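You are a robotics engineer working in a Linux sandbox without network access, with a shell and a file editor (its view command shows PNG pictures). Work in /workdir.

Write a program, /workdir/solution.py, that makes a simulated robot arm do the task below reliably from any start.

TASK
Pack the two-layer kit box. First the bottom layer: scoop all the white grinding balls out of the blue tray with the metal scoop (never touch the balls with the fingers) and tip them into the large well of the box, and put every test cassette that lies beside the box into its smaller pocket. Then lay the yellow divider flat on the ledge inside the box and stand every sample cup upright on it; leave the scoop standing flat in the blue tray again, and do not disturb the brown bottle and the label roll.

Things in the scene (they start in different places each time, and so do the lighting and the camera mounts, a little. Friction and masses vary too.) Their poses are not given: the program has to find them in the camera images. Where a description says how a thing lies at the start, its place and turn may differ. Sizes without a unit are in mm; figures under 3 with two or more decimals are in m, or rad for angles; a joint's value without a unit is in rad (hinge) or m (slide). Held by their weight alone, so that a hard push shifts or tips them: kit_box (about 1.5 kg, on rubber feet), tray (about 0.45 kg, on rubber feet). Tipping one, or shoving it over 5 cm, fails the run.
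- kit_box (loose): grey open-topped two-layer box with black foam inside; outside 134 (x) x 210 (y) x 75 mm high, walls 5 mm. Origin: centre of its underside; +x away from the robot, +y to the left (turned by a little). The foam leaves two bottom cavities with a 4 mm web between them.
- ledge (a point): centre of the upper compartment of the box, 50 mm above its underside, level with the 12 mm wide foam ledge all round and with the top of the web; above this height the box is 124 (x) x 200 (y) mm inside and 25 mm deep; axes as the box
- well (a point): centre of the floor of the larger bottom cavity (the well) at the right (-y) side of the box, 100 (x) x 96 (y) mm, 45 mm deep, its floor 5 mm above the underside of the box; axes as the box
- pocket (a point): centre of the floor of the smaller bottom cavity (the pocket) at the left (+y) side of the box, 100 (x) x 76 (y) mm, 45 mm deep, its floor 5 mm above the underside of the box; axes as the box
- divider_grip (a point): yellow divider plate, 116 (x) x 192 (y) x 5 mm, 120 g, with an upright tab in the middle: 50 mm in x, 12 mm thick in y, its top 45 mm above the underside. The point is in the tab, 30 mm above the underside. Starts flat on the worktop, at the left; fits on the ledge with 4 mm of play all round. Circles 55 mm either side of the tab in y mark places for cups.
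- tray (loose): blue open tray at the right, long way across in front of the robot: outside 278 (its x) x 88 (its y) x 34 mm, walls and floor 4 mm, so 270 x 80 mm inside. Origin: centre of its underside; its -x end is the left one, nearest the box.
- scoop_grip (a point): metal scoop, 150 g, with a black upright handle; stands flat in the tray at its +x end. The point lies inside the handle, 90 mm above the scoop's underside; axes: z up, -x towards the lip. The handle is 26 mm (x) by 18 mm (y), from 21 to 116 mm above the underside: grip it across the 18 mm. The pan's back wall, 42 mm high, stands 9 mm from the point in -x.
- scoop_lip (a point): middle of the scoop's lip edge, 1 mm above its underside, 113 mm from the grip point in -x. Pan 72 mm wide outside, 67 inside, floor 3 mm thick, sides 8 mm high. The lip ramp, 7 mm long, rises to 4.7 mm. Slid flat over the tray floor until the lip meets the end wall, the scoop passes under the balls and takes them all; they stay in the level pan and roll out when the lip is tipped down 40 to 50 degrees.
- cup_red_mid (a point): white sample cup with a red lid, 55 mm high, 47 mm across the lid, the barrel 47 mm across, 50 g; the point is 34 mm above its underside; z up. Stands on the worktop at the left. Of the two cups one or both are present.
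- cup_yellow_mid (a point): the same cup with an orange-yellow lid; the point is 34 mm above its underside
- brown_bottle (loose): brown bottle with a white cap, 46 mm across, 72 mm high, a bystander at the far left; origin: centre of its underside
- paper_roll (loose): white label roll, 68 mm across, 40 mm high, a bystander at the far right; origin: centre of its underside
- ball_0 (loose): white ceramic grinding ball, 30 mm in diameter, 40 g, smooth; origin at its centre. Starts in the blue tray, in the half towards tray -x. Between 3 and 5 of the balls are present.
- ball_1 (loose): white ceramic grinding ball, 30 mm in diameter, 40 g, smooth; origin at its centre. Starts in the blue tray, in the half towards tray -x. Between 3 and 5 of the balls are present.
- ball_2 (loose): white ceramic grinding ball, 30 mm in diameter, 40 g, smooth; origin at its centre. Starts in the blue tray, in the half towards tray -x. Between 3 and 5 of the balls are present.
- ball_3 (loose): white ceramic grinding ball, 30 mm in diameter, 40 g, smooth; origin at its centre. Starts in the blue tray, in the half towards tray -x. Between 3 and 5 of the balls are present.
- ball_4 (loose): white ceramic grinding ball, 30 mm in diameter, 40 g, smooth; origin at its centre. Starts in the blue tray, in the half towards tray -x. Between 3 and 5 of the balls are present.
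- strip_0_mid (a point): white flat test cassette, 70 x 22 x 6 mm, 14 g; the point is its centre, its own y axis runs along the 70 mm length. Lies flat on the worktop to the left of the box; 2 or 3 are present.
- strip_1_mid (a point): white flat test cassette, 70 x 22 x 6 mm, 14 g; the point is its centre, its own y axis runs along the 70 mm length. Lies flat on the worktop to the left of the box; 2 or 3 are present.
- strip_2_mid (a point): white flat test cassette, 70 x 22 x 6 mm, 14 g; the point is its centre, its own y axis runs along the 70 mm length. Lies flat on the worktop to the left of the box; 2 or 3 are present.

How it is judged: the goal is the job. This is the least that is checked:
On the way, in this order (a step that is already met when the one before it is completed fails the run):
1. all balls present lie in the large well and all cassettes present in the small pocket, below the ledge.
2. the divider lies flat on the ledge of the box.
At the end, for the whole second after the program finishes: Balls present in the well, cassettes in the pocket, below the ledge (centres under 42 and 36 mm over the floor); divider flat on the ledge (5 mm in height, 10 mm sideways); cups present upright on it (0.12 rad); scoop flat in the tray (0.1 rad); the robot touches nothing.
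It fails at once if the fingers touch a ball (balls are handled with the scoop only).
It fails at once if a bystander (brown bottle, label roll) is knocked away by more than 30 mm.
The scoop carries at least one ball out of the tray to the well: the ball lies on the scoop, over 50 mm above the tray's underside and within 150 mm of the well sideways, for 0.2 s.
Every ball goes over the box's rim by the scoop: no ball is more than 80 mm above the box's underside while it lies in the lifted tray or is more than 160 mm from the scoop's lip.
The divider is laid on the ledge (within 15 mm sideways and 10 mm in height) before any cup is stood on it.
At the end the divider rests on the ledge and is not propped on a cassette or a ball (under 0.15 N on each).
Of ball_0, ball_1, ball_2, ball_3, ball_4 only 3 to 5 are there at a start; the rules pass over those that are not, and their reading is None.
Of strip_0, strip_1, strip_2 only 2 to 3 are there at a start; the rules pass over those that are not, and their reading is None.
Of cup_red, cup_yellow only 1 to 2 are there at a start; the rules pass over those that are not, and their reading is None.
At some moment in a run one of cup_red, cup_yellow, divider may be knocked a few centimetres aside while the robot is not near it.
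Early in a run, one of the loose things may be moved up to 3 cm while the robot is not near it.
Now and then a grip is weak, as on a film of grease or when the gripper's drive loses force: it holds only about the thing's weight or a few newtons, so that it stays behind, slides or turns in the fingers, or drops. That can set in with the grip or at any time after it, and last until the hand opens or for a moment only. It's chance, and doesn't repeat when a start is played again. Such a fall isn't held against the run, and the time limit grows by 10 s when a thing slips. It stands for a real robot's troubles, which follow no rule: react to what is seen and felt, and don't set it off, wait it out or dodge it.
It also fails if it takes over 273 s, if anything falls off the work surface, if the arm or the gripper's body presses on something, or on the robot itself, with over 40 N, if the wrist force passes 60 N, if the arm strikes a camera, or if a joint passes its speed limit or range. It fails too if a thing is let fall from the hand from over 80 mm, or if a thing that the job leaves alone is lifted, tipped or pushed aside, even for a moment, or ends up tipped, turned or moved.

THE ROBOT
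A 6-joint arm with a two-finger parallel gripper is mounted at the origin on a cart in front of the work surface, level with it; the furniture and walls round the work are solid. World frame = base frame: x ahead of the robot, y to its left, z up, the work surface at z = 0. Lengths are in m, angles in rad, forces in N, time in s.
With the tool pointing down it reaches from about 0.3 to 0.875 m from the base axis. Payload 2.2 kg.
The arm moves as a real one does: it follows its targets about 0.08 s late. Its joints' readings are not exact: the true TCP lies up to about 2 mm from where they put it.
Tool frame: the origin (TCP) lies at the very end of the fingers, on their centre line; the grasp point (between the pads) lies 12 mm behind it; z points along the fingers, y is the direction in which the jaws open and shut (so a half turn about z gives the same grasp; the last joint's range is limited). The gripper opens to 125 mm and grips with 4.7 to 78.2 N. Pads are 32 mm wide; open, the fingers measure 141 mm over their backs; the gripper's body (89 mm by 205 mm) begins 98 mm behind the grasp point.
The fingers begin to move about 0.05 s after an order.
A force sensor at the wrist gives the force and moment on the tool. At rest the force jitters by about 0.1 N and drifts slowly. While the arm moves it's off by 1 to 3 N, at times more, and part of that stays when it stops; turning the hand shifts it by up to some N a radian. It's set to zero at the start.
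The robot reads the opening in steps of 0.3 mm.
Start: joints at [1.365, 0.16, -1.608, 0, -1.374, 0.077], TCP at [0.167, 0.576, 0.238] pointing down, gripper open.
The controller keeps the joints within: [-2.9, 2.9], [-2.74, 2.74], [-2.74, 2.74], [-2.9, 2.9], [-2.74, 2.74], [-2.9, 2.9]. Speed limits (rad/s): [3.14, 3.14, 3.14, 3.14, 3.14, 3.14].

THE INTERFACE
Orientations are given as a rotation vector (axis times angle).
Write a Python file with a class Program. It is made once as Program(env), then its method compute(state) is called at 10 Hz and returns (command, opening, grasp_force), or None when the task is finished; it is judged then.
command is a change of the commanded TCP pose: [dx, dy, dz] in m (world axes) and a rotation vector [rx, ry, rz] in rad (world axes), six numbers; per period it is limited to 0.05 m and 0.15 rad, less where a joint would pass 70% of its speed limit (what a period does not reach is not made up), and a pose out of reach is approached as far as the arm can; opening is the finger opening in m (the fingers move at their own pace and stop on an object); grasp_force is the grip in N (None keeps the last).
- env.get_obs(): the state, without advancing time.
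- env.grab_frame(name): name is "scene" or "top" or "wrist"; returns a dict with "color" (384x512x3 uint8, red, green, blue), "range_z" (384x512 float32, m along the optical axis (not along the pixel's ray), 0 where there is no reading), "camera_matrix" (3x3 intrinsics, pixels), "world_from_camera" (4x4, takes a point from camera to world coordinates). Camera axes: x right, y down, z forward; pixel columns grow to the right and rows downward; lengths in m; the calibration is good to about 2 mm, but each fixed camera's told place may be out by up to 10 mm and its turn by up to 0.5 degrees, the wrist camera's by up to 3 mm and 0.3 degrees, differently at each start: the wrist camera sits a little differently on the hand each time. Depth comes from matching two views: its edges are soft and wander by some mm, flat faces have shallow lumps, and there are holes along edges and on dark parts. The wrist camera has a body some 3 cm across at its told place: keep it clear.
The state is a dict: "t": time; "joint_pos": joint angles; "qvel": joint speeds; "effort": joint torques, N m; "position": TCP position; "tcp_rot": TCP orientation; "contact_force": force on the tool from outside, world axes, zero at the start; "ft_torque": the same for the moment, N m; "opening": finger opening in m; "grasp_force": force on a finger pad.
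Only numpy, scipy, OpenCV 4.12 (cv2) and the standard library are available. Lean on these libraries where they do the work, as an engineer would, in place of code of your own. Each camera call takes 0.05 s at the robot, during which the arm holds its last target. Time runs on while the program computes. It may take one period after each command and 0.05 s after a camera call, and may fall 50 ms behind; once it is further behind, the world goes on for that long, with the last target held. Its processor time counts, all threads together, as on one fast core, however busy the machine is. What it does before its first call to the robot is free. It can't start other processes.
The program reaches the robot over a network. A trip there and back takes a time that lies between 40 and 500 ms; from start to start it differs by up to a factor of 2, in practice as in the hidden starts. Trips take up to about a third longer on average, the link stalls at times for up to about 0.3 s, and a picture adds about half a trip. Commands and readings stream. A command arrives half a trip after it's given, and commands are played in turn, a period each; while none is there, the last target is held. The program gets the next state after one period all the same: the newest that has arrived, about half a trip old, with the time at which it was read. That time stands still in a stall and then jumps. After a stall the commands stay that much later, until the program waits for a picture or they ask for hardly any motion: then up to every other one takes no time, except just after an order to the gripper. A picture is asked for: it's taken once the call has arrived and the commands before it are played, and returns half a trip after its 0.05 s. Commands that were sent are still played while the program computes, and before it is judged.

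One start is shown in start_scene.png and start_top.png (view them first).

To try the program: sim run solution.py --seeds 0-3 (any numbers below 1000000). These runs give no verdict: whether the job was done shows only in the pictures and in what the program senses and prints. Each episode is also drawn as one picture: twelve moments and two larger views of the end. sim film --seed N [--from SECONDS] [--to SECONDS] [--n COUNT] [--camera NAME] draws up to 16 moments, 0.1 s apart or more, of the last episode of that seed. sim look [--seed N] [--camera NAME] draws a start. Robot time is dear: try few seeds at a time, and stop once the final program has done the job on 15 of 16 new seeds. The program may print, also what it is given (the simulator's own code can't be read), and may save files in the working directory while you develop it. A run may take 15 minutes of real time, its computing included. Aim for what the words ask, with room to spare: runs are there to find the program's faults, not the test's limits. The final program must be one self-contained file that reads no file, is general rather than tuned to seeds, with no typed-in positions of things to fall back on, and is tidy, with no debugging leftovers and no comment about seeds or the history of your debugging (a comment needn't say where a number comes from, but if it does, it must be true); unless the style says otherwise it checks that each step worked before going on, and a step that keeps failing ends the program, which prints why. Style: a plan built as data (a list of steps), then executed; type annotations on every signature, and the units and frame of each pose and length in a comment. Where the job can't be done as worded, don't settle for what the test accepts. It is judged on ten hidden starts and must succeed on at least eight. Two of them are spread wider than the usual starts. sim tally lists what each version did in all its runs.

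View /workdir/start_scene.png

View /workdir/start_top.png

```bash
cd /workdir; ls -la; sim --help; sim run --help; sim look --help; sim film --help; nproc; python3 -V
```

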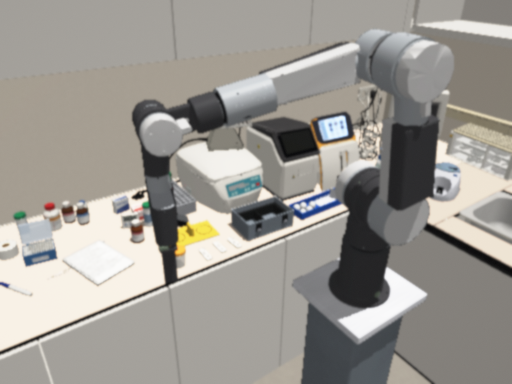

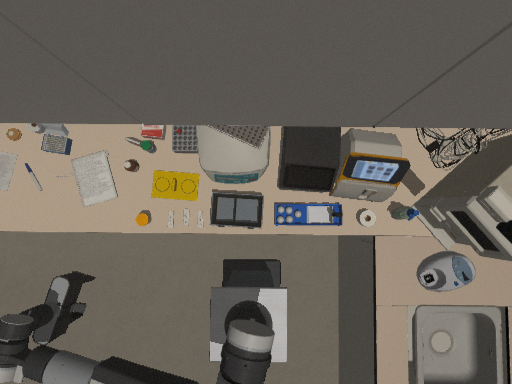

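```text
total 524
drwxr-xr-x  3 agent agent   4096 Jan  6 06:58 .
drwxr-xr-x 23 root  root    4096 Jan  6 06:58 ..
drwxr-xr-x  2 agent agent   4096 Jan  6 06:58 pics
-rw-r--r--  1 agent agent 218199 Jan  1  1970 start_scene.png
-rw-r--r--  1 agent agent 301011 Jan  1  1970 start_top.png
usage: sim [-h] {run,look,film,tally} ...

positional arguments:
  {run,look,film,tally}

options:
  -h, --help            show this help message and exit
usage: sim run [-h] [--seeds SEEDS] [--film] program

positional arguments:
  program

options:
  -h, --help     show this help message and exit
  --seeds SEEDS
  --film
usage: sim look [-h] [--seed SEED] [--camera CAMERA]

options:
  -h, --help       show this help message and exit
  --seed SEED
  --camera CAMERA
usage: sim film [-h] [--seed SEED] [--from START] [--to STOP] [--n N]
                [--camera CAMERA]

options:
  -h, --help       show this help message and exit
  --seed SEED
  --from START
  --to STOP
  --n N
  --camera CAMERA
4
Python 3.13.15
```

```bash
cd /workdir; ls pics; mkdir -p dev; cat > dev/cap.py <<'E'
import numpy as np, pickle, time
class Program:
    def __init__(s, env):
        s.env=env; s.n=0
    def compute(s, st):
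        s.n+=1
        if s.n==1:
            print(st)
            d={k:s.env.grab_frame(k) for k in ("scene","top","wrist")}
            for k in d: print(k,d[k]['camera_matrix'],d[k]['world_from_camera'], d[k].keys())
            pickle.dump((d,st),open('/workdir/dev/cap_%d.pkl'%int(time.time()*10),'wb'))
        if s.n<5:
            print(st['t'])
            return np.zeros(6),0.125,None
        return None
E
sim run dev/cap.py --seeds 0-3; ls . dev pics
```

```text
seed 0: ran (2.35 s)
  peaks (forces smoothed over 0.04 s; joint_speed as a share of its limit): {'wrist_N': 0.15, 'joint_speed': 0.0}
  printed:
    {'t': 0.0, 'joint_pos': array([ 1.36473388,  0.16010768, -1.60785372,  0.00242086, -1.37405222,
            0.07664745]), 'qvel': array([ 0.00158132, -0.00093232, -0.00220838, -0.00070864, -0.00219438,
           -0.00025553]), 'effort': array([ 6.24504718e-03, -4.39280078e+01,  3.39709394e+01, -1.81805777e+00,
            5.92253579e-03,  3.24147900e-03]), 'position': array([0.16643017, 0.57619386, 0.23830893]), 'tcp_rot': array([-2.51149304, -1.88481788,  0.00295631]), 'contact_force': array([0., 0., 0.]), 'ft_torque': array([-3.96793458e-05, -5.58301072e-04,  3.37722125e-04]), 'grasp_force': 0.0, 'opening': 0.124916}
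    scene [[423.61186244   0.         263.41720186]
     [  0.         423.61186244 187.11594528]
     [  0.           0.           1.        ]] [[-0.60440932 -0.36820451  0.70648058 -0.68466915]
     [-0.79625369  0.30799701 -0.52068984  0.86175959]
     [-0.02587356 -0.87724756 -0.47934046  0.91987524]
     [ 0.          0.          0.          1.        ]] dict_keys(['color', 'range_z', 'camera_matrix', 'world_from_camera'])
    top [[382.52634864   0.         258.54166121]
     [  0.         382.52634864 185.64196316]
     [  0.           0.           1.        ]] [[-1.61714966e-04 -9.97497263e-01  7.07049082e-02  4.94759775e-01]
     [-9.99999426e-01  8.64435878e-05 -1.06764344e-03 -2.05589921e-02]
     [ 1.05885942e-03 -7.07050403e-02 -9.97496705e-01  1.59950748e+00]
     [ 0.00000000e+00  0.00000000e+00  0.00000000e+00  1.00000000e+00]] dict_keys(['color', 'range_z', 'camera_matrix', 'world_from_camera'])
    wrist [[312.57835017   0.         260.24067297]
     [  0.         312.57835017 188.30468558]
     [  0.           0.           1.        ]] [[ 0.96073855 -0.26737588 -0.07410525  0.19119424]
     [-0.27745051 -0.92739069 -0.25093372  0.65705346]
     [-0.00163089  0.26164223 -0.96516355  0.44327044]
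     [ 0.          0.          0.          1.        ]] dict_keys(['color', 'range_z', 'camera_matrix', 'world_from_camera'])
    0.0
    0.6417
    0.7167
    0.8583
seed 1: ran (2.27 s)
  peaks (forces smoothed over 0.04 s; joint_speed as a share of its limit): {'wrist_N': 0.15, 'joint_speed': 0.0}
  printed:
    {'t': 0.0, 'joint_pos': array([ 1.36475731,  0.16012915, -1.6078864 ,  0.00239754, -1.3740456 ,
            0.07670944]), 'qvel': array([-5.31427302e-05,  2.19861935e-04, -1.85977361e-03,  1.76685500e-04,
            2.35382819e-03,  1.80679199e-03]), 'effort': array([ 7.93911119e-03, -4.39382518e+01,  3.39748059e+01, -1.81689763e+00,
            1.45551090e-02,  7.39147250e-03]), 'position': array([0.16642228, 0.57618061, 0.23828004]), 'tcp_rot': array([-2.51156403, -1.8848043 ,  0.00298881]), 'contact_force': array([0., 0., 0.]), 'ft_torque': array([0.00647103, 0.00431377, 0.00243835]), 'grasp_force': 0.0, 'opening': 0.124916}
    scene [[423.61186244   0.         263.41720186]
     [  0.         423.61186244 187.11594528]
     [  0.           0.           1.        ]] [[-0.57866177 -0.38440556  0.71929335 -0.66676759]
     [-0.81553844  0.28019478 -0.50634764  0.88131281]
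     [-0.00689939 -0.8796154  -0.47563552  0.91871354]
     [ 0.          0.          0.          1.        ]] dict_keys(['color', 'range_z', 'camera_matrix', 'world_from_camera'])
    top [[382.52634864   0.         258.54166121]
     [  0.         382.52634864 185.64196316]
     [  0.           0.           1.        ]] [[-1.91547897e-02 -9.98578215e-01  4.97457856e-02  4.89588899e-01]
     [-9.99815269e-01  1.90520210e-02 -2.53927266e-03 -2.97396494e-02]
     [ 1.58790461e-03 -4.97852353e-02 -9.98758684e-01  1.59184775e+00]
     [ 0.00000000e+00  0.00000000e+00  0.00000000e+00  1.00000000e+00]] dict_keys(['color', 'range_z', 'camera_matrix', 'world_from_camera'])
    wrist [[312.57835017   0.         260.24067297]
     [  0.         312.57835017 188.30468558]
     [  0.           0.           1.        ]] [[ 0.96073179 -0.26740313 -0.07409454  0.1912156 ]
     [-0.27747402 -0.92738281 -0.25093684  0.65704753]
     [-0.00161271  0.2616423  -0.96516356  0.44327008]
     [ 0.          0.          0.          1.        ]] dict_keys(['color', 'range_z', 'camera_matrix', 'world_from_camera'])
    0.0
    0.5833
    0.675
    0.7833
seed 2: ran (2.35 s)
  peaks (forces smoothed over 0.04 s; joint_speed as a share of its limit): {'wrist_N': 0.15, 'joint_speed': 0.0}
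  printed:
    {'t': 0.0, 'joint_pos': array([ 1.36478885,  0.16012995, -1.60787133,  0.00241868, -1.3740711 ,
            0.07672824]), 'qvel': array([-0.00034789, -0.00125583,  0.0016616 ,  0.00112784,  0.00120857,
           -0.00199347]), 'effort': array([ 6.27311112e-03, -4.39451379e+01,  3.39706341e+01, -1.81821351e+00,
            6.63138586e-03, -5.51059337e-03]), 'position': array([0.16639553, 0.57618476, 0.23828635]), 'tcp_rot': array([-2.51154934, -1.88481026,  0.0030236 ]), 'contact_force': array([0., 0., 0.]), 'ft_torque': array([-9.93376046e-05,  9.40098831e-04,  7.08922372e-04]), 'grasp_force': 0.0, 'opening': 0.124916}
    scene [[423.61186244   0.         263.41720186]
     [  0.         423.61186244 187.11594528]
     [  0.           0.           1.        ]] [[-0.58328609 -0.38927408  0.71291165 -0.6906159 ]
     [-0.8122655   0.28110076 -0.51108426  0.86468253]
     [-0.00144815 -0.87718188 -0.48015607  0.92450153]
     [ 0.          0.          0.          1.        ]] dict_keys(['color', 'range_z', 'camera_matrix', 'world_from_camera'])
    top [[382.52634864   0.         258.54166121]
     [  0.         382.52634864 185.64196316]
     [  0.           0.           1.        ]] [[-0.03002708 -0.9970406   0.07077022  0.47936739]
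     [-0.99953169  0.03036891  0.00375886 -0.03917714]
     [-0.00589695 -0.07062421 -0.99748556  1.62518572]
     [ 0.          0.          0.          1.        ]] dict_keys(['color', 'range_z', 'camera_matrix', 'world_from_camera'])
    wrist [[312.57835017   0.         260.24067297]
     [  0.         312.57835017 188.30468558]
     [  0.           0.           1.        ]] [[ 0.96073973 -0.26737138 -0.07410611  0.19119289]
     [-0.27744639 -0.92739209 -0.25093307  0.65705494]
     [-0.0016331   0.26164184 -0.96516365  0.44326933]
     [ 0.          0.          0.          1.        ]] dict_keys(['color', 'range_z', 'camera_matrix', 'world_from_camera'])
    0.0
    0.6583
    0.7583
    0.8667
seed 3: ran (2.21 s)
  peaks (forces smoothed over 0.04 s; joint_speed as a share of its limit): {'wrist_N': 0.15, 'joint_speed': 0.0}
  printed:
    {'t': 0.0, 'joint_pos': array([ 1.36476613,  0.16012574, -1.60789474,  0.00241601, -1.37401406,
            0.07669709]), 'qvel': array([-0.00073713,  0.00098415,  0.00041723,  0.00159833, -0.00069051,
           -0.00143842]), 'effort': array([-2.65286581e-04, -4.39567073e+01,  3.39688742e+01, -1.80944919e+00,
            1.03177927e-02, -1.00362110e-03]), 'position': array([0.16641193, 0.57619172, 0.23827653]), 'tcp_rot': array([-2.5115226 , -1.88480757,  0.00297614]), 'contact_force': array([0., 0., 0.]), 'ft_torque': array([-0.00509428,  0.0007979 ,  0.0038835 ]), 'grasp_force': 0.0, 'opening': 0.124916}
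    scene [[423.61186244   0.         263.41720186]
     [  0.         423.61186244 187.11594528]
     [  0.           0.           1.        ]] [[-0.56886684 -0.39934798  0.71896572 -0.67976138]
     [-0.82213669  0.25279582 -0.51008385  0.87726204]
     [ 0.02194943 -0.88125789 -0.47212579  0.9290551 ]
     [ 0.          0.          0.          1.        ]] dict_keys(['color', 'range_z', 'camera_matrix', 'world_from_camera'])
    top [[382.52634864   0.         258.54166121]
     [  0.         382.52634864 185.64196316]
     [  0.           0.           1.        ]] [[-1.23509872e-02 -9.98337084e-01  5.63073712e-02  4.94152262e-01]
     [-9.99923708e-01  1.23412032e-02 -5.21497026e-04 -3.93542412e-02]
     [-1.74270891e-04 -5.63095165e-02 -9.98413345e-01  1.61925879e+00]
     [ 0.00000000e+00  0.00000000e+00  0.00000000e+00  1.00000000e+00]] dict_keys(['color', 'range_z', 'camera_matrix', 'world_from_camera'])
    wrist [[312.57835017   0.         260.24067297]
     [  0.         312.57835017 188.30468558]
     [  0.           0.           1.        ]] [[ 0.96073866 -0.2673757  -0.07410443  0.191195  ]
     [-0.27745014 -0.92738912 -0.25093989  0.65705169]
     [-0.00162841  0.26164794 -0.96516201  0.44326633]
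     [ 0.          0.          0.          1.        ]] dict_keys(['color', 'range_z', 'camera_matrix', 'world_from_camera'])
    0.0
    0.5333
    0.6333
    0.7333
seed 0 drawn, picture: /workdir/pics/film_4_0.png
seed 1 drawn, picture: /workdir/pics/film_4_1.png
seed 2 drawn, picture: /workdir/pics/film_4_2.png
seed 3 drawn, picture: /workdir/pics/film_4_3.png
4 run
.:
dev
pics
start_scene.png
start_top.png

dev:
cap.py
cap_17992187170.pkl
cap_17992187171.pkl
cap_17992187172.pkl

pics:
film_4_0.png
film_4_1.png
film_4_2.png
film_4_3.png
```

```bash
cd /workdir; cat > dev/v.py <<'E'
import numpy as np, pickle, cv2, glob
def cloud(f):
    K=f['camera_matrix'];T=f['world_from_camera'];z=f['range_z']
    v,u=np.mgrid[:384,:512]
    p=np.stack([(u-K[0,2])/K[0,0]*z,(v-K[1,2])/K[1,1]*z,z],-1)
    return p@T[:3,:3].T+T[:3,3]
if __name__=='__main__':
  rows=[]
  for fn in sorted(glob.glob('dev/cap_*.pkl')):
    d,st=pickle.load(open(fn,'rb'))
    f=d['top'];P=cloud(f)
    c=f['color'][110:250,100:420,::-1]
    h=cv2.applyColorMap(np.clip((P[110:250,100:420,2]+.02)/.17*255,0,255).astype('u1'),cv2.COLORMAP_TURBO); h[f['range_z'][110:250,100:420]==0]=0
    rows.append(cv2.resize(np.hstack([c,h]),None,fx=3,fy=3,interpolation=cv2.INTER_NEAREST))
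  cv2.imwrite('dev/a.png',np.vstack(rows))
  cv2.imwrite('dev/b.png',cv2.resize(np.hstack([d['wrist']['color'],d['scene']['color']])[...,::-1],None,fx=2,fy=2))
E
python3 dev/v.py
```

View /workdir/dev/a.png

View /workdir/dev/b.png

View /workdir/pics/film_4_0.png

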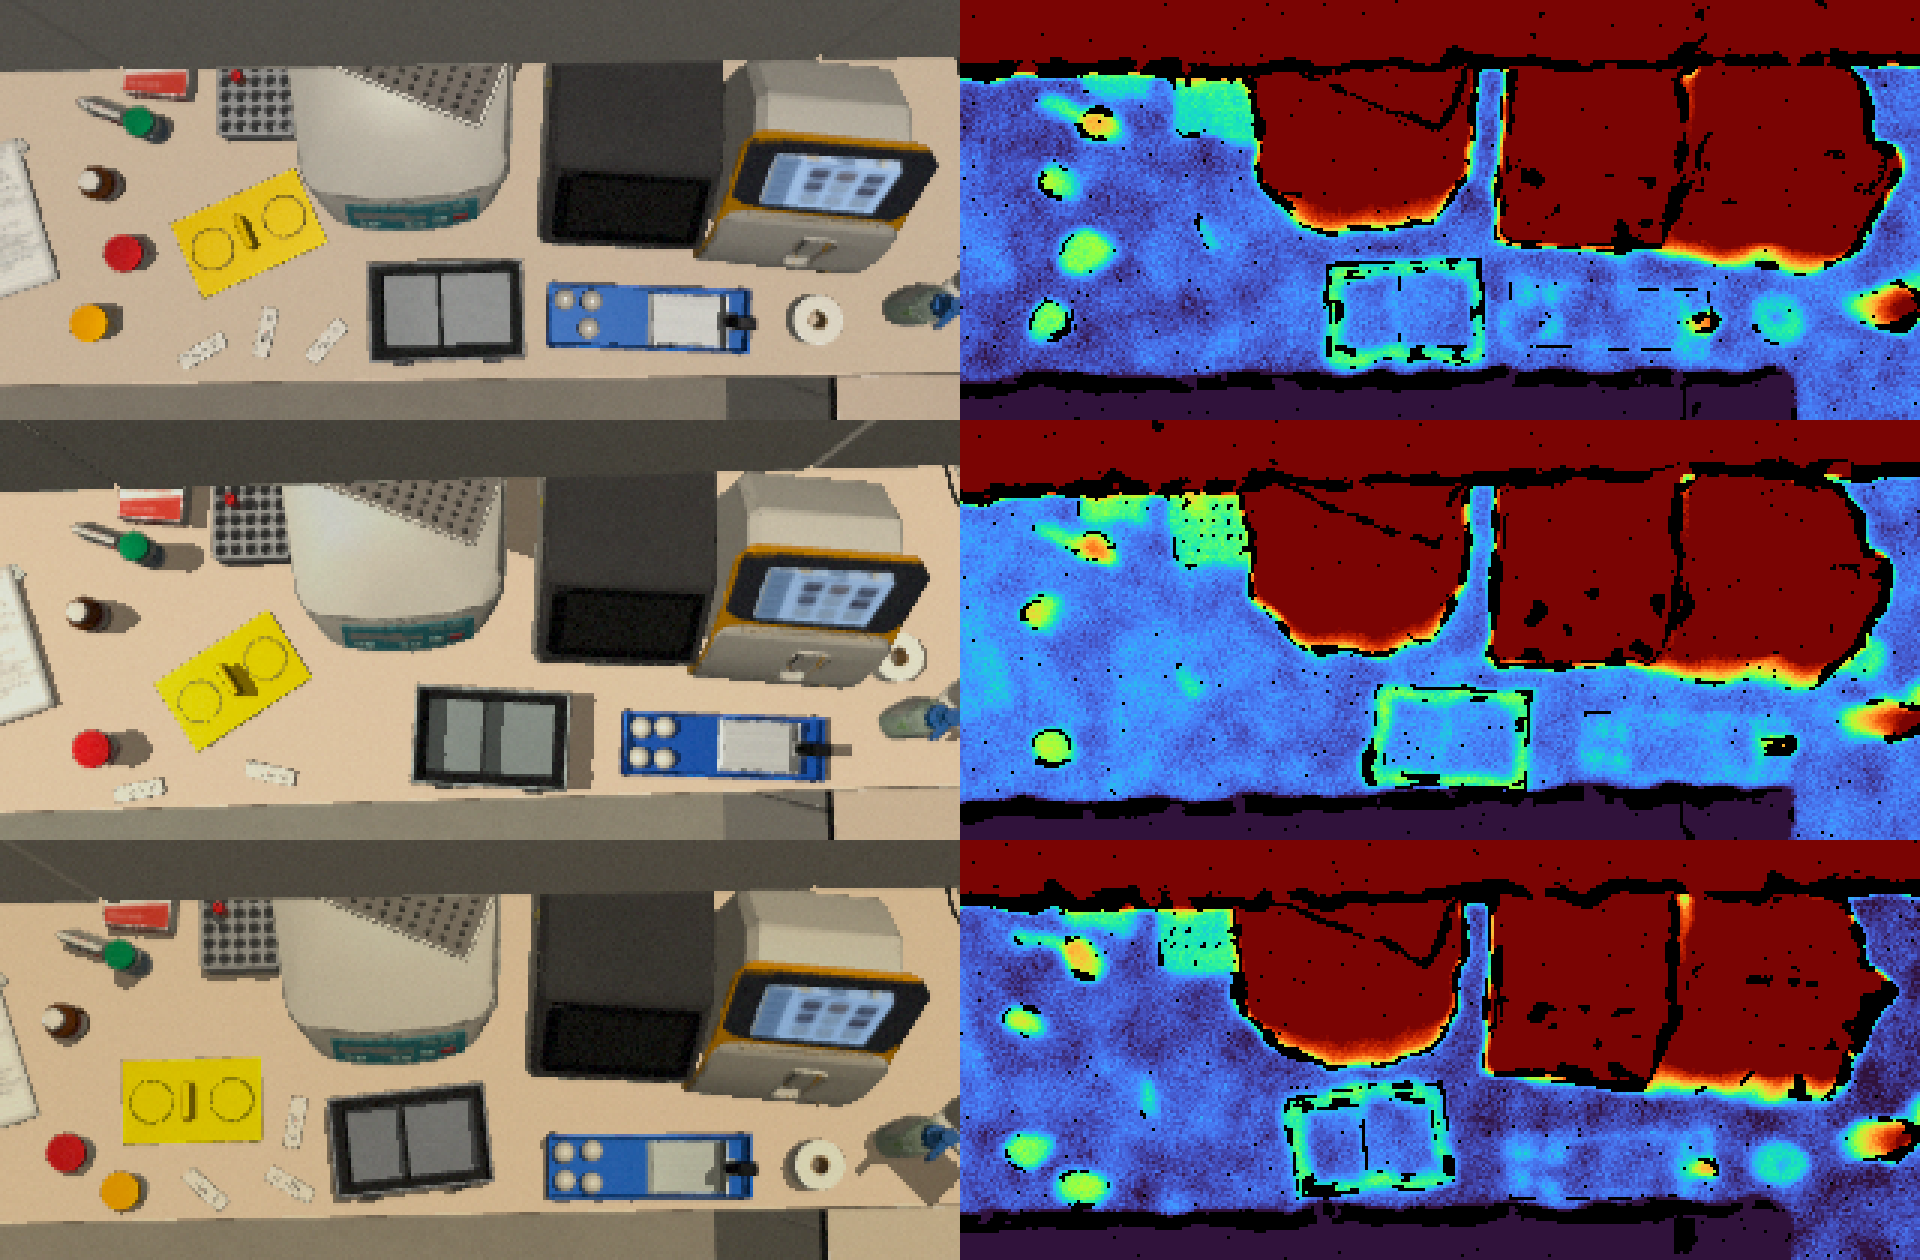

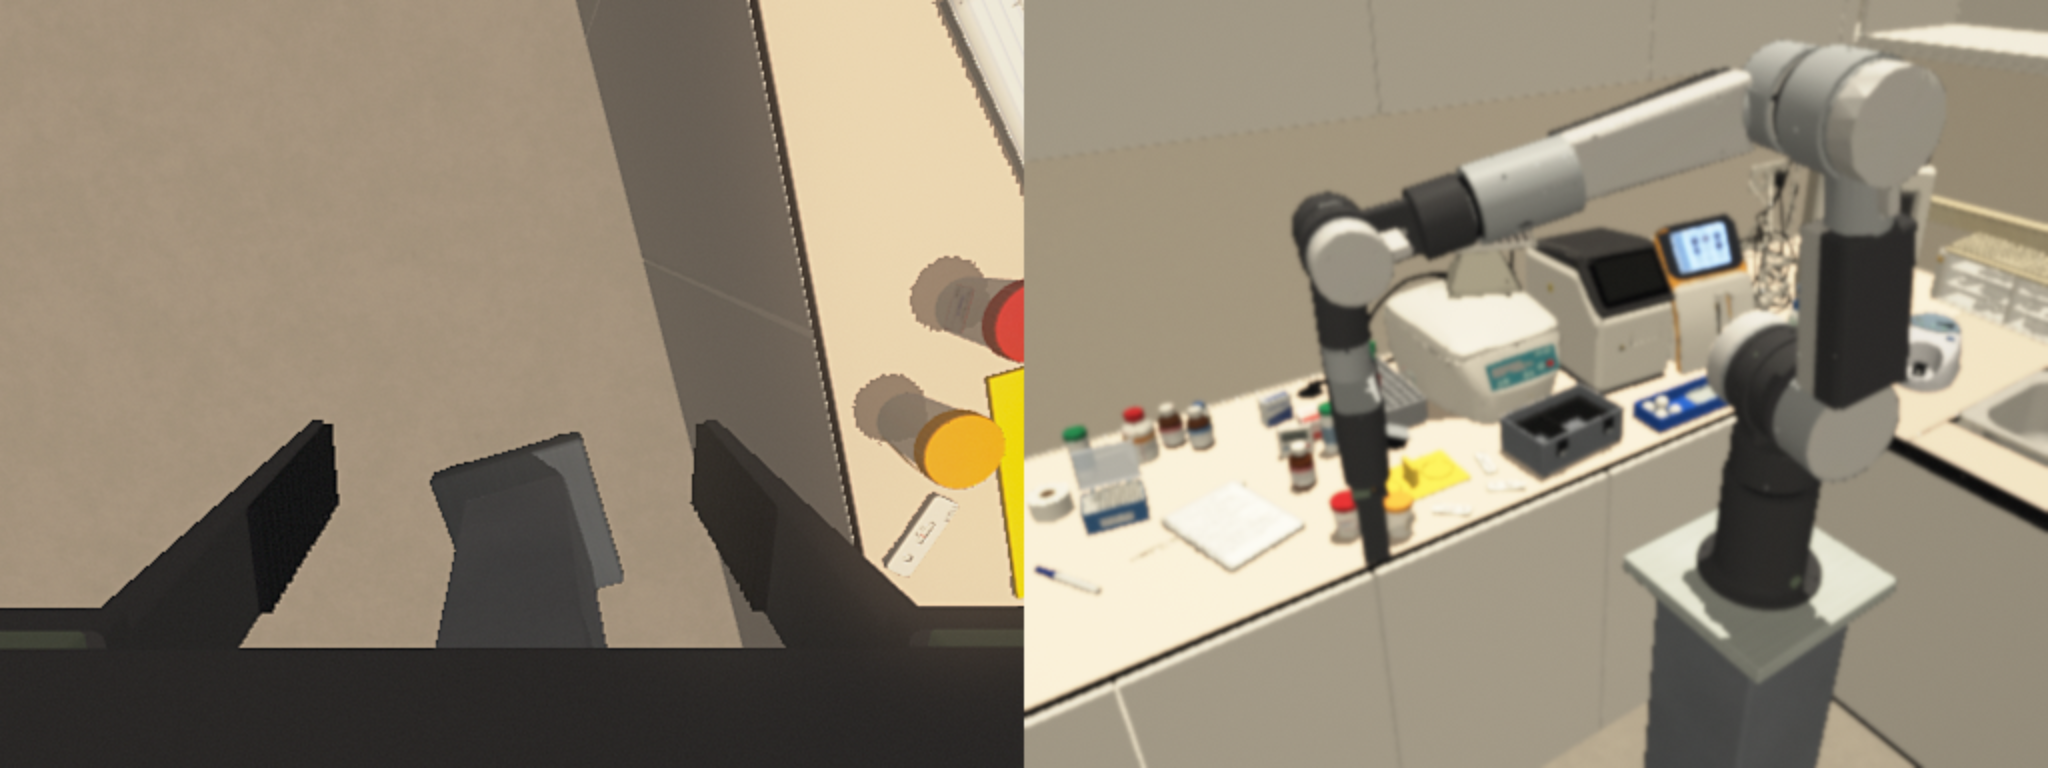

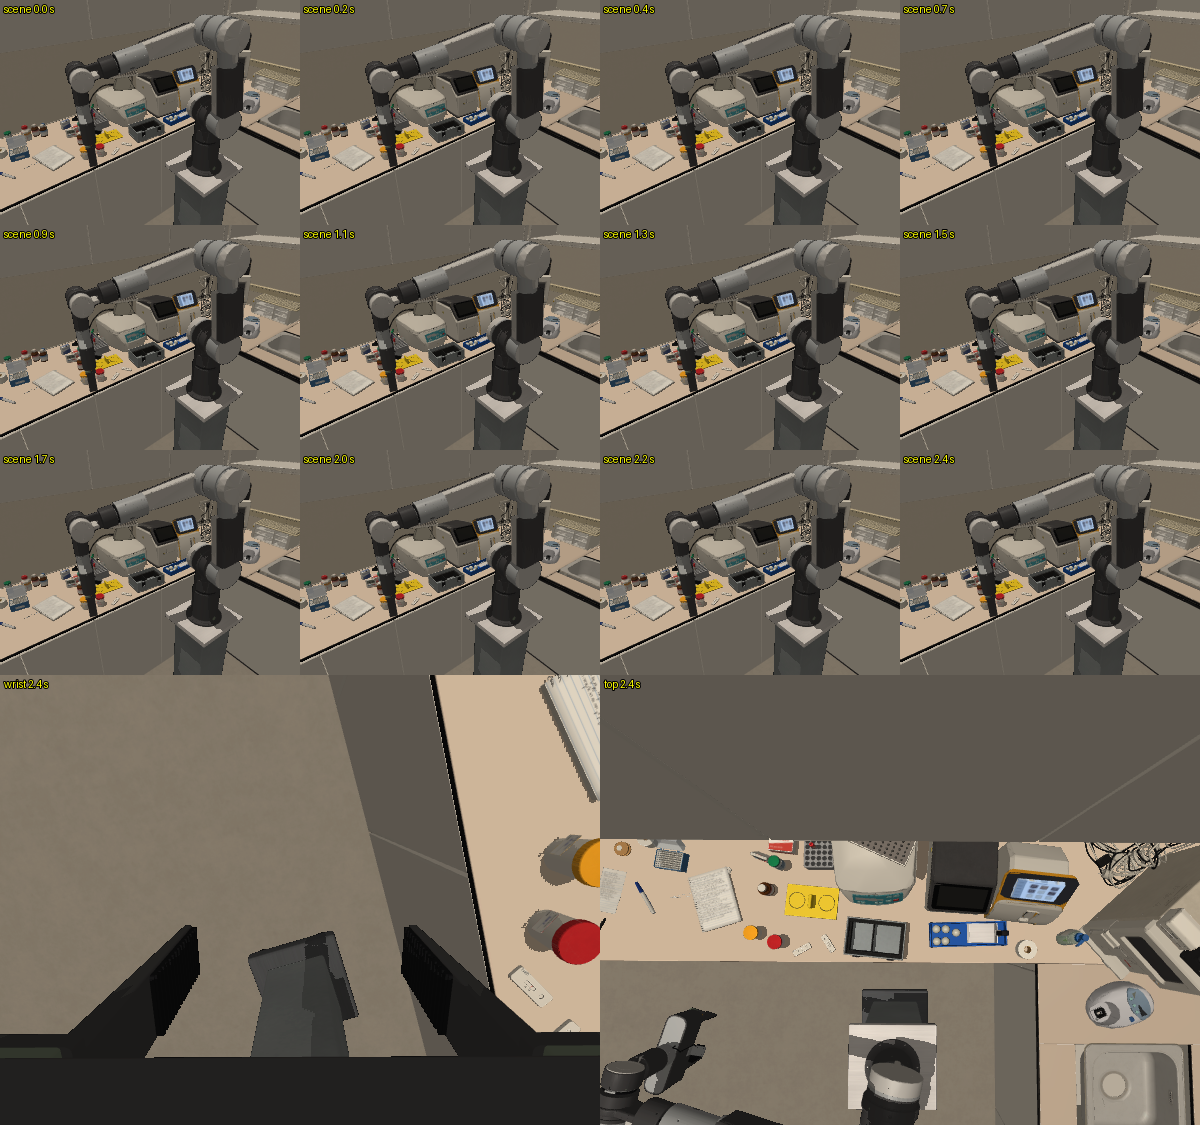

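```bash
cd /workdir; cat > dev/v2.py <<'E'
from v import *
from scipy.spatial.transform import Rotation as R
np.set_printoptions(precision=4,suppress=True,linewidth=250)
Ps=[]
for fn in sorted(glob.glob('dev/cap_*.pkl')):
    d,st=pickle.load(open(fn,'rb'))
    T=np.eye(4);T[:3,:3]=R.from_rotvec(st['tcp_rot']).as_matrix();T[:3,3]=st['position']
    print(np.linalg.inv(T)@d['wrist']['world_from_camera'])
    for k in ('top','scene'):
        P=cloud(d[k])[d[k]['range_z']>0]; Ps.append(P)
print(T)
P=np.vstack(Ps)
xs=np.arange(.9,.3,-.02); ys=np.arange(.7,-.76,-.04)
print('    ',' '.join('%3d'%round(y*100) for y in ys))
for x in xs:
    r=[]
    for y in ys:
        m=(abs(P[:,0]-x)<.01)&(abs(P[:,1]-y)<.02)&(P[:,2]<.45)
        r.append('%3d'%(np.percentile(P[m,2],95)*100) if m.sum()>2 else '  .')
    print('%.2f'%x,' '.join(r))
m=(P[:,2]>.45)&(P[:,0]>.5)&(abs(P[:,1])<.5)
Q=P[m]
for z in np.arange(.45,1.3,.05):
    q=Q[abs(Q[:,2]-z)<.025]
    if len(q):print(z,len(q),np.percentile(q[:,0],[1,10,50]))
E
PYTHONPATH=dev python3 dev/v2.py; for s in 4 5 6 7 8 9 10 11; do sim look --seed $s --camera top; done; ls pics
```

```text
picture: /workdir/pics/look_1.png
picture: /workdir/pics/look_2.png
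picture: /workdir/pics/look_3.png
picture: /workdir/pics/look_4.png
picture: /workdir/pics/look_5.png
picture: /workdir/pics/look_6.png
picture: /workdir/pics/look_7.png
picture: /workdir/pics/look_8.png
film_4_0.png
film_4_1.png
film_4_2.png
film_4_3.png
look_1.png
look_2.png
look_3.png
look_4.png
look_5.png
look_6.png
look_7.png
look_8.png
Traceback (most recent call last):
  File "/workdir/dev/v2.py", line 1, in <module>
    from v import *
  File "/workdir/dev/v.py", line 1, in <module>
    import numpy as np, pickle, cv2, glob
ModuleNotFoundError: No module named 'cv2'
```

```bash
cd /workdir; echo $PYTHONPATH; python3 dev/v2.py; python3 -c "
import cv2,numpy as np
I=[cv2.imread('pics/look_%d.png'%i) for i in range(1,9)];print(I[0].shape)
h,w=I[0].shape[:2]
I=[cv2.resize(i[int(h*.3):int(h*.66),int(w*.18):int(w*.84)],(960,392)) for i in I]
cv2.imwrite('dev/a.png',np.vstack([np.hstack(I[k:k+2]) for k in (0,2,4,6)]))"
```

View /workdir/dev/a.png

```text
[[ 0.0021 -0.9653 -0.261   0.0844]
 [ 1.      0.0018  0.0012  0.0007]
 [-0.0007 -0.2611  0.9653 -0.205 ]
 [ 0.      0.      0.      1.    ]]
[[ 0.0021 -0.9653 -0.261   0.0844]
 [ 1.      0.0018  0.0012  0.0007]
 [-0.0007 -0.261   0.9653 -0.205 ]
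 [ 0.      0.      0.      1.    ]]
[[ 0.0021 -0.9653 -0.261   0.0844]
 [ 1.      0.0018  0.0012  0.0007]
 [-0.0007 -0.261   0.9653 -0.205 ]
 [ 0.      0.      0.      1.    ]]
[[ 0.2794  0.9602 -0.0024  0.1664]
 [ 0.9602 -0.2794  0.      0.5762]
 [-0.0006 -0.0023 -1.      0.2383]
 [ 0.      0.      0.      1.    ]]
      70  66  62  58  54  50  46  42  38  34  30  26  22  18  14  10   6   2  -2  -6 -10 -14 -18 -22 -26 -30 -34 -38 -42 -46 -50 -54 -58 -62 -66 -70 -74
0.90   5   5   7   0   0   5   4   1  37   .   .   7  19  19  20  20  23   .   .   .   .  23   .   .   .   .   .   .   .   .   .   .   .   .   .   .   .
0.88   0   5   6   0   0   5   4  13   .   .   .  20  18  19  24  22  25   .   .   .   .  24   .   .   .   .   .   .   .   .   .   .   .   .   .   .   .
0.86   0   4   4   0   0   1   2  16   .   .   .   6  18  19  20  23  26   .   .   .   .  25   .   .   .   .  27   .   .   .   .   .   .   .   .   .   .
0.84   0   0   0   0   0   1   3  11   .   .   .   6  18  20  21  24  27   .   .   .  26  26  31   .  27  28   .   .   .   .   .   .   .   .   .   .   .
0.82   2   2   1   1   2   3   4  11   7   4   7   5  18  20  21  26  28   .  28   .  26  27  27  28   .  28   .   8   .   .   .   .   .   .  15   2   3
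0.80   2   2   2   1   3   3   5   8   5   7   8   8  18  20  21  26  29  29  29   .  27  28  28  28  29  29  25  15   .  34   .  17  25   4   3   4   2
0.78   1   2   1   1   1   4   5   5   5   8  13   7  18  21  22  25  29  29  27  19  27  28  29  29  29  29  30  23  24  27  28  23  24  22   1   0   1
0.76   1   1   1   1   3   4   6   8   2   4   9   5  18  21  23  32  24  35  35  33  27  31  33  32  32  35  28  25  25  25  22  22  25   4   2   0   2
0.74   1   1   1   1   1   4   8  10   1   4   5   5  17  21  22  35  37  35  36  36  28  32  32  32  32  35  39  27  27  33  25  26  27   0   2   0   1
0.72   1   1   1   1   1   4   9   9   4   4   4   4  17  20  21  33  35  35  35  34  28  31  31  31  31  31  26  28  28  27  27  27   .   5   2   0   1
0.70   1   2   1   0   1   5   5   7   0   3   3   3  16  20  21  21  31  33  34  33  28  31  31  31  31  31  27  28  28  28  28  28   .  11  11   1   1
0.68   1   1   1   1   3   6   2   0   0   0   1   0  17  19  20  20  20  20  33  20  28  31  31  31  31  31  30  31  30  30  30  28   .  16   8   3   1
0.66   1   1   1   1   5   7   5   0   0   0   0   1  15  19  19  20  19  19  19  19  29  31  31  31  31  31  30  31  31  31  31  31  26  21  14   1   0
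0.64   1   1   2   1   5   7   5   0   1   1   0   1  14  18  19  19  19  19  19  18  29  31  31  31  31  31  29  29  30  31  31  31  30  20   9   1   0
0.62   1   1   2   1   1   4   0   1   1   1   2   1   1  16  18  18  18  18  17  14  27  29  30  30  30  30  26  27  28  29  30  29  29  17   4   0   0
0.60   1   1   2   2   1   0   0   1   1   1   3   1   1  13  15  15  15  15  13   2  25  27  28  28  28  28  23  24  25  26  26  26  26  32   2   0   0
0.58   1   1   1   2   1   1   5   5   1   2   2   2   1   0  10  12  12  12   7   1  23  24  25  26  26  26  20  20  22  23  23  24  21   6   3   0  41
0.56   1   2   1   2   1   1   5   6   2   3   3   2   0   0   1   4   5   5   5   5  21  21  22  23  23  22  16  17  19  20  20  21  18   5   3   0  43
0.54   2   2   1   2   1   2   5   5   2   3   2   0   0   0   3   6   5   5   5   5   5  19  19  19  19  15  11  13  14  15  17  17  22   4   2  43  43
0.52   2   2   1   1   0   1   2   1   2   2   1   0   0   1   4   5   5   5   4   4   5   5   2   1   1   1   4   9   9  13  12  11   3   1  41  43  44
0.50   1   1   0   0   1   5   1   1   1   1   0   0   0   3   4   5   5   4   3   4   4   4   2   2   0   1   2   1   1   1   1   1   2   8  43  44   .
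0.48   1   0   0   1   5   6   5   1   1   0   0   0   0   1   4   5   4   3   3   4   5   4   2   1   2   2   2   2   2   2   2   2   8  16  42  44  44
0.46   0   0   0   1   5   6   5   1   1   0   0   0   0   1   4   5   5   2   4   5   5   4   2   1   2   2   1   5   2   3   3   4  10  16  37  43  44
0.44   1   0   0   1   3   5   2   4   1   0   0   1   1   1   4   4   4   4   4   5   4   4   2   2   3   2   1   8   3   4   4   4   7  10   3  43  44
0.42   1   1   0   0   7   3   6   6   1   0   0   1   0   1   4   5   5   5   5   5   4   4   1   1   2   2   1   8   2   3   3   3   1   0   1  41  44
0.40   0   0   0   0   0  -1   0   2   0   0   0   0   0   0   0   3   3   3   1   2   1   3   1   0   1   1   1   2   2   2   2   1   0   0   0   0  43
0.38  -1  -1  -1  -1  -1  -4  -1  -1  -1  -1  -1  -1  -1  -1  -2  -2  -1  -1  -1   0   1   0   0   0   0   0   0   0   0   1   0   0   0   0   0   0  42
0.36  -1  -1  -1   0   9   0  43  -2  -3  -8  -2  -1  -1  -1 -18 -10  -5 -24 -21 -22 -21  -1  -2  12  -1   0   .   .  12  23   0   0   0   0   0   0  35
0.34   . -61   .   .  29   3   .   .   . -49   .   . -30 -34   .   .   .   . -88 -82 -19 -21 -17   .   .   . -45   .  33  22  -7   0   1   0   0   1   1
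0.32 -78   . -76  27  24  40   . -59 -71   .   . -54 -60 -51 -51 -84   .   . -87 -18 -18 -62  -3 -12 -82 -84 -52  31  42   . -33   0   1   0   0   1   1
0.30 -84 -83 -83  -8  -2   9 -83 -83 -82 -84 -75 -80 -76 -75 -86 -84 -83 -84 -28 -15 -82 -76  -1 -85 -83 -84 -66 -82  43 -84  -2   0   0   1   0   0   8
0.45 2977 [0.9351 1.0339 1.0473]
0.5 7000 [0.8018 1.0351 1.0486]
0.55 2642 [0.7059 1.0099 1.0432]
0.6 534 [0.582  0.6929 0.7092]
0.6499999999999999 9829 [0.6781 0.6846 0.6954]
0.7 15935 [0.679  0.6846 0.6944]
0.75 17670 [0.6795 0.6843 0.6944]
0.7999999999999999 13615 [0.6807 0.6839 0.6934]
0.8499999999999999 9659 [0.6816 0.6838 0.692 ]
0.8999999999999999 11139 [0.6819 0.684  0.6923]
0.95 13194 [0.6824 0.6841 0.6924]
0.9999999999999998 15467 [0.6825 0.6844 0.6923]
1.0499999999999998 18182 [0.6827 0.6846 0.6925]
1.0999999999999999 21726 [0.6827 0.6846 0.6928]
1.15 26689 [0.683  0.6848 0.6926]
1.1999999999999997 33466 [0.6833 0.6847 0.6929]
1.2499999999999998 19741 [0.6839 0.6862 0.6936]
(384, 512, 3)
```

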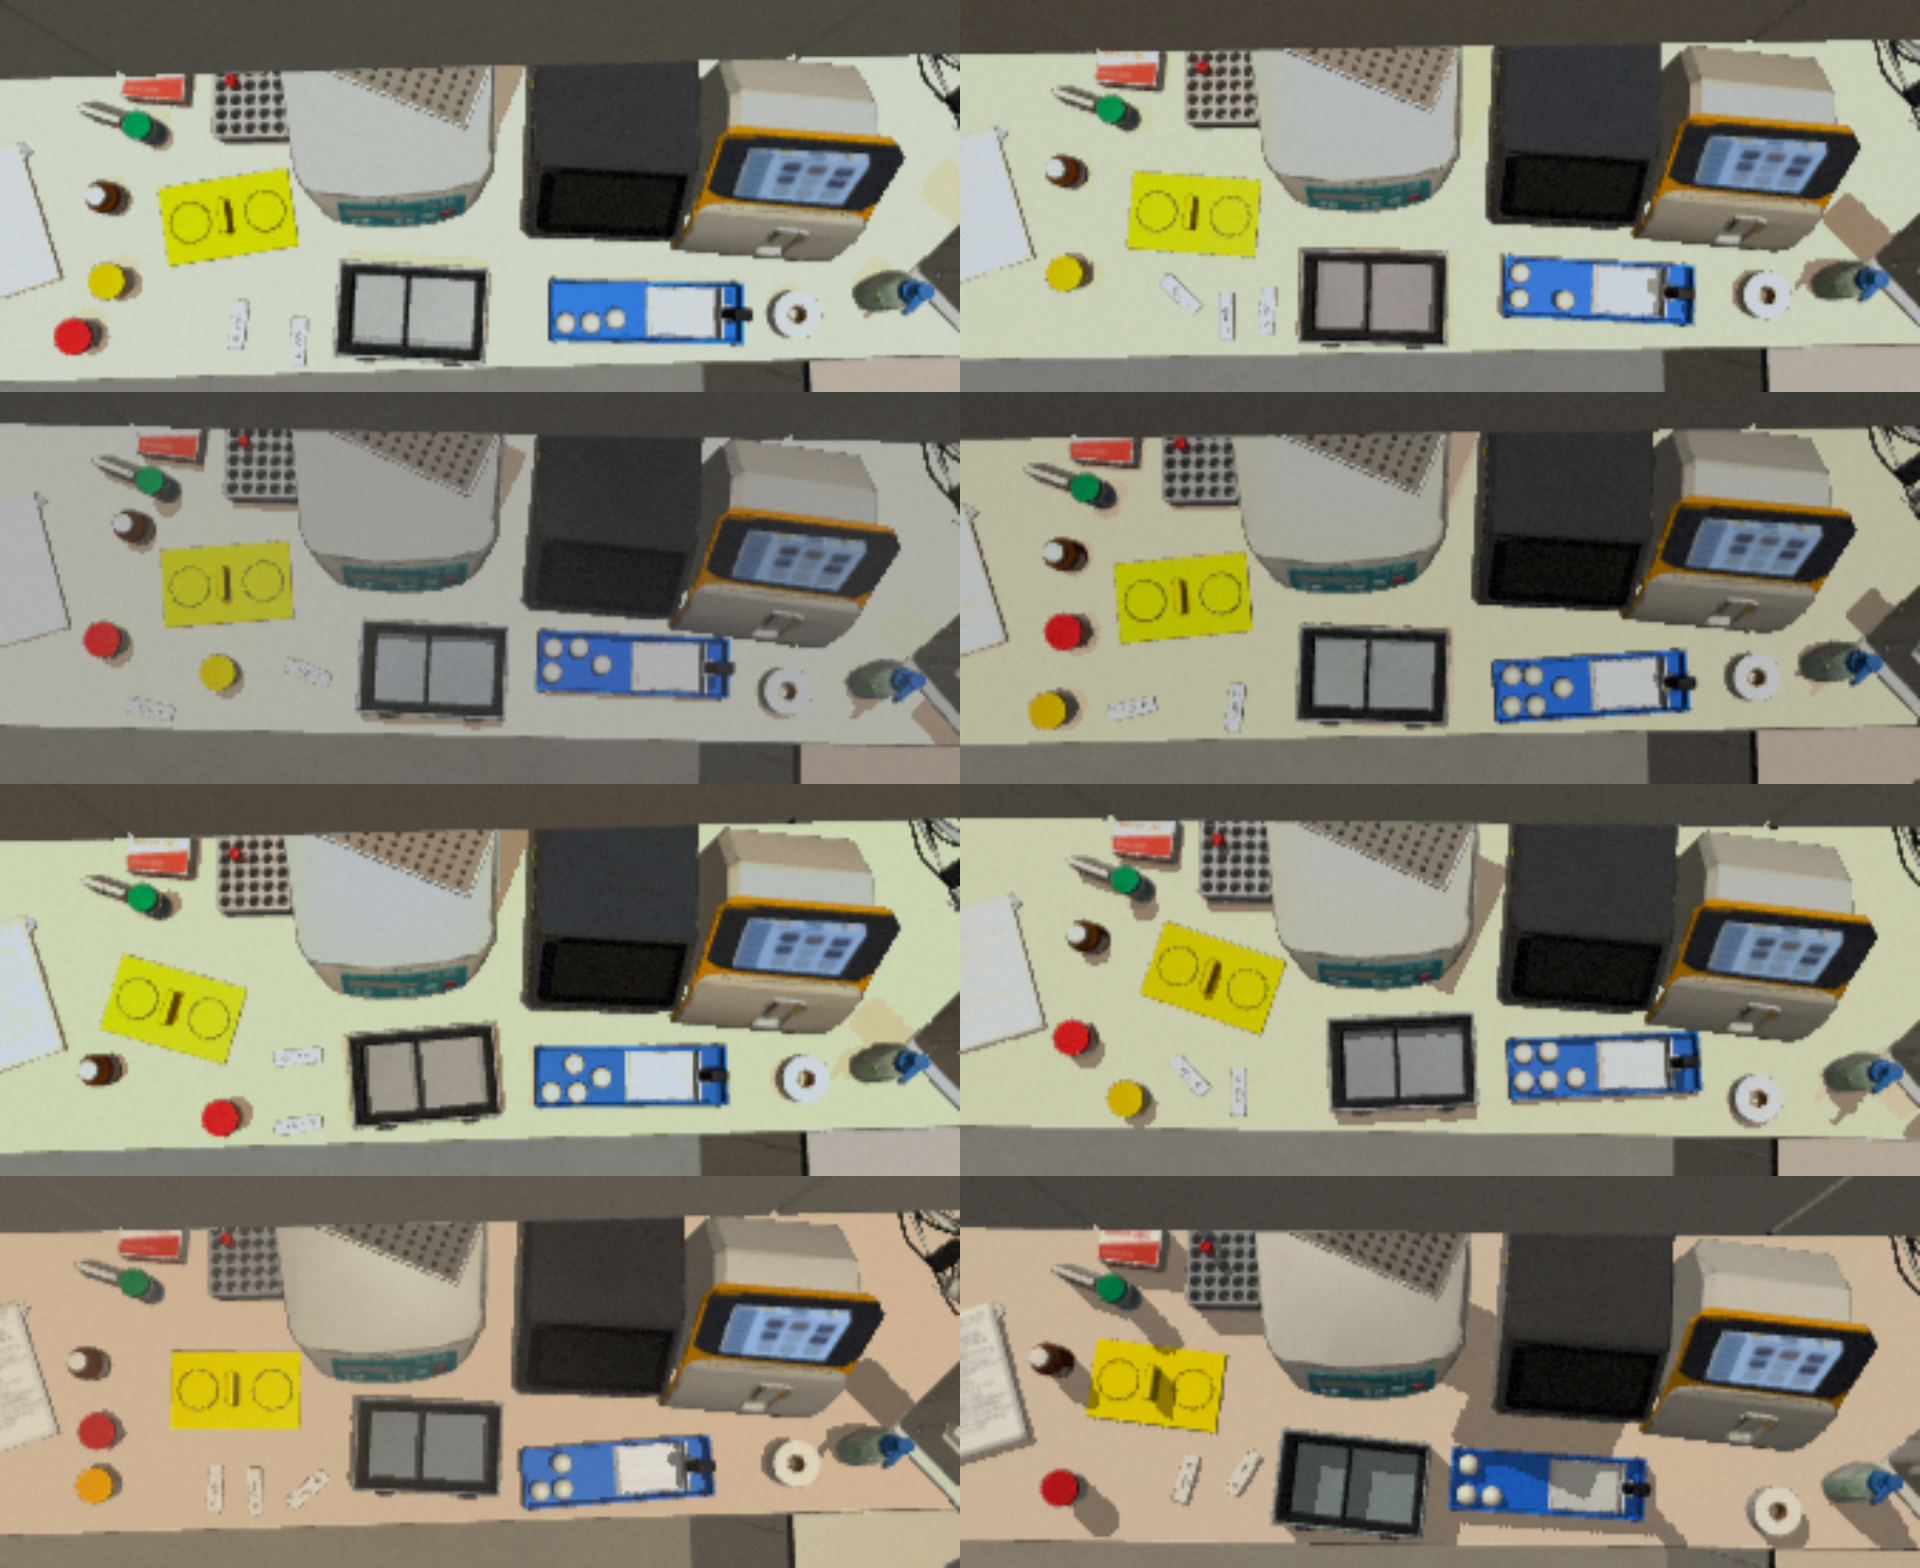

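```bash
cd /workdir; rm dev/cap_*.pkl; mkdir -p dev/d; cat > dev/survey.py <<'E'
import numpy as np, pickle, time, os
from scipy.spatial.transform import Rotation as Rot
def down(psi): return Rot.from_euler('z',psi)*Rot.from_euler('x',np.pi)
class Program:
    def __init__(s, env):
        s.env=env; st=env.get_obs(); s.st=st
        s.p=st['position'].copy(); s.R=Rot.from_rotvec(st['tcp_rot']); s.o=.125; s.g=s.run(); s.fr=[]; s.log=[]
    def compute(s, st):
        s.st=st; s.log.append((st,s.p.copy(),s.R.as_rotvec()))
        return next(s.g,None)
    def move(s,p,R,v=.25,w=1.):
        p0,R0=s.p.copy(),s.R; rv=(R*R0.inv()).as_rotvec(); p=np.array(p)
        n=int(np.ceil(max(np.linalg.norm(p-p0)/v,np.linalg.norm(rv)/w,.2)*15))
        for i in range(1,n+1):
            a=i/n; a=a*a*(3-2*a)
            q=p0+a*(p-p0); Q=Rot.from_rotvec(a*rv)*R0
            c=np.r_[q-s.p,(Q*s.R.inv()).as_rotvec()]; s.p,s.R=q,Q
            yield c,s.o,None
        for i in range(6): yield np.zeros(6),s.o,None
        print(round(s.st['t'],2),np.round((s.st['position']-s.p)*1e3,2),np.round((Rot.from_rotvec(s.st['tcp_rot'])*s.R.inv()).as_rotvec()*1e3,1),s.st['joint_pos'].round(2),s.st['contact_force'].round(2))
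    def snap(s,k='wrist'):
        s.fr.append((k,s.env.grab_frame(k),s.st))
    def run(s):
        s.snap('top');s.snap()
        for p,psi in [((.42,.38,.2),0),((.38,.3,.12),0),((.39,.03,.16),0),((.37,-.28,.25),0),((.40,-.36,.24),1.57),((.42,-.03,.2),1.57)]:
            yield from s.move(p,down(psi)); s.snap()
        s.o=0.02
        yield from s.move(s.p,s.R); yield from s.move(s.p,s.R); s.snap(); s.snap('scene')
        pickle.dump((s.fr,s.log),open('/workdir/dev/d/s_%s.pkl'%os.urandom(3).hex(),'wb'))
E
sim run dev/survey.py --seeds 4-7; ls dev/d
```

```text
seed 4: ran (19.39 s)
  peaks (forces smoothed over 0.04 s; joint_speed as a share of its limit): {'wrist_N': 4.6, 'joint_speed': 0.33}
  printed:
    2.87 [0.83 0.13 0.24] [-2.2 -0.5  0.5] [ 0.82  0.1  -1.74 -0.   -1.3   0.82] [ 0.34  5.53 -0.18]
    4.47 [1.5  0.4  0.77] [-1.4 -1.9  0.5] [ 0.76 -0.03 -2.03 -0.   -1.14  0.76] [ 0.48  5.43 -0.14]
    6.98 [ 0.81 -0.23  0.05] [-2.3 -0.5 -0.1] [ 0.2  -0.32 -2.21 -0.   -1.25  0.2 ] [0.86 5.25 0.04]
    9.77 [0.85 0.19 0.09] [-2.2 -0.2  0.7] [-0.55 -0.19 -1.93 -0.   -1.4  -0.55] [0.41 5.24 0.08]
    12.93 [ 0.98  0.1  -0.14] [ 1.1 -1.7  0.6] [-0.65  0.01 -1.77  0.   -1.37 -2.22] [ 0.76 -0.84 -0.02]
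    15.72 [0.95 0.06 0.18] [ 0.6 -2.3  0.5] [ 0.04 -0.27 -2.09  0.   -1.32 -1.53] [ 0.96 -1.1   0.23]
    16.77 [1.09 0.08 0.17] [ 0.6 -2.6  0.5] [ 0.04 -0.27 -2.09  0.   -1.32 -1.53] [ 1.   -0.77  0.02]
    17.68 [1.07 0.08 0.15] [ 0.7 -2.5  0.5] [ 0.04 -0.27 -2.09  0.   -1.32 -1.53] [ 1.04 -0.79  0.09]
seed 5: ran (19.52 s)
  peaks (forces smoothed over 0.04 s; joint_speed as a share of its limit): {'wrist_N': 5.08, 'joint_speed': 0.33}
  printed:
    3.08 [0.81 0.12 0.29] [-2.2 -0.6  0.6] [ 0.82  0.1  -1.74 -0.   -1.3   0.82] [ 4.15 -1.23 -0.27]
    4.7 [1.52 0.5  0.81] [-1.  -1.7  0.1] [ 0.76 -0.03 -2.03 -0.   -1.14  0.76] [ 4.18 -1.57  0.04]
    7.2 [ 0.89 -0.44  0.11] [-2.7 -0.6  0. ] [ 0.2  -0.32 -2.21 -0.   -1.25  0.2 ] [ 3.99 -1.34 -0.04]
    9.95 [0.93 0.27 0.03] [-2.  -0.4  0.8] [-0.55 -0.19 -1.93 -0.   -1.4  -0.55] [ 4.25 -1.42  0.05]
    13.15 [ 0.89  0.03 -0.21] [ 1.  -1.5  0.5] [-0.65  0.01 -1.77  0.   -1.37 -2.22] [-0.97 -0.55 -0.15]
    15.93 [0.9  0.11 0.14] [ 0.6 -2.1  0.5] [ 0.04 -0.27 -2.09  0.   -1.32 -1.53] [-0.84 -0.76  0.05]
    17.0 [1.05 0.1  0.14] [ 0.7 -2.5  0.4] [ 0.04 -0.27 -2.09  0.   -1.32 -1.53] [-0.7  -0.62  0.05]
    17.89 [1.04 0.11 0.13] [ 0.6 -2.5  0.5] [ 0.04 -0.27 -2.09  0.   -1.32 -1.53] [-0.91 -0.73 -0.03]
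seed 6: ran (19.06 s)
  peaks (forces smoothed over 0.04 s; joint_speed as a share of its limit): {'wrist_N': 4.4, 'joint_speed': 0.33}
  printed:
    2.86 [0.61 0.32 0.25] [-2.1 -0.5  1. ] [ 0.82  0.1  -1.74 -0.   -1.3   0.82] [ 3.04 -5.34 -0.05]
    4.39 [1.6  0.47 0.91] [-1.2 -1.9  0.3] [ 0.76 -0.03 -2.03 -0.   -1.14  0.76] [ 3.1  -5.13 -0.05]
    6.83 [ 0.87 -0.32  0.08] [-2.5 -0.6 -0. ] [ 0.2  -0.32 -2.21 -0.   -1.25  0.2 ] [ 3.18 -5.34 -0.  ]
    9.57 [0.95 0.33 0.03] [-1.9 -0.5  0.8] [-0.55 -0.19 -1.93 -0.   -1.4  -0.55] [ 3.52 -5.46  0.03]
    12.71 [ 0.9   0.12 -0.26] [ 1.2 -1.5  0.6] [-0.65  0.01 -1.77  0.   -1.37 -2.22] [-1.51  0.21  0.28]
    15.5 [1.04 0.05 0.28] [ 0.5 -2.5  0.7] [ 0.04 -0.27 -2.09  0.   -1.32 -1.53] [-1.22  0.51  0.2 ]
    16.56 [1.02 0.12 0.21] [ 0.7 -2.4  0.5] [ 0.04 -0.27 -2.09  0.   -1.32 -1.53] [-1.23  0.49  0.28]
    17.46 [1.01 0.13 0.23] [ 0.7 -2.4  0.6] [ 0.04 -0.27 -2.09  0.   -1.32 -1.53] [-1.16  0.41  0.24]
seed 7: ran (19.26 s)
  peaks (forces smoothed over 0.04 s; joint_speed as a share of its limit): {'wrist_N': 5.78, 'joint_speed': 0.33}
  printed:
    2.87 [0.71 0.25 0.35] [-2.1 -0.7  0.8] [ 0.82  0.1  -1.74 -0.   -1.3   0.82] [-0.12 -3.38  0.14]
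    4.45 [1.59 0.35 0.85] [-1.2 -1.9  0.1] [ 0.76 -0.03 -2.03 -0.   -1.14  0.76] [-0.21 -3.51 -0.21]
    6.92 [ 0.84 -0.21  0.1 ] [-2.2 -0.6 -0.1] [ 0.2  -0.32 -2.21 -0.   -1.25  0.2 ] [-0.39 -3.8   0.11]
    9.68 [0.81 0.22 0.07] [-2.1 -0.2  0.8] [-0.55 -0.19 -1.93 -0.   -1.4  -0.55] [-0.6  -3.66  0.17]
    12.84 [0.89 0.19 0.14] [ 0.8 -2.   0.6] [-0.65  0.01 -1.77  0.   -1.37 -2.22] [-0.32  1.09  0.11]
    15.65 [0.91 0.1  0.19] [ 0.7 -2.2  0.5] [ 0.04 -0.27 -2.09  0.   -1.32 -1.53] [-0.59  0.45  0.15]
    16.71 [1.06 0.1  0.2 ] [ 0.6 -2.5  0.5] [ 0.04 -0.27 -2.09  0.   -1.32 -1.53] [-0.44  0.64 -0.04]
    17.61 [1.04 0.01 0.19] [ 0.4 -2.5  0.5] [ 0.04 -0.27 -2.09  0.   -1.32 -1.53] [-0.54  0.53  0.04]
seed 4 drawn, picture: /workdir/pics/film_8_4.png
seed 5 drawn, picture: /workdir/pics/film_8_5.png
seed 6 drawn, picture: /workdir/pics/film_8_6.png
seed 7 drawn, picture: /workdir/pics/film_8_7.png
4 run
s_2e8642.pkl
s_32ff20.pkl
s_aff0e0.pkl
s_e89e40.pkl
```

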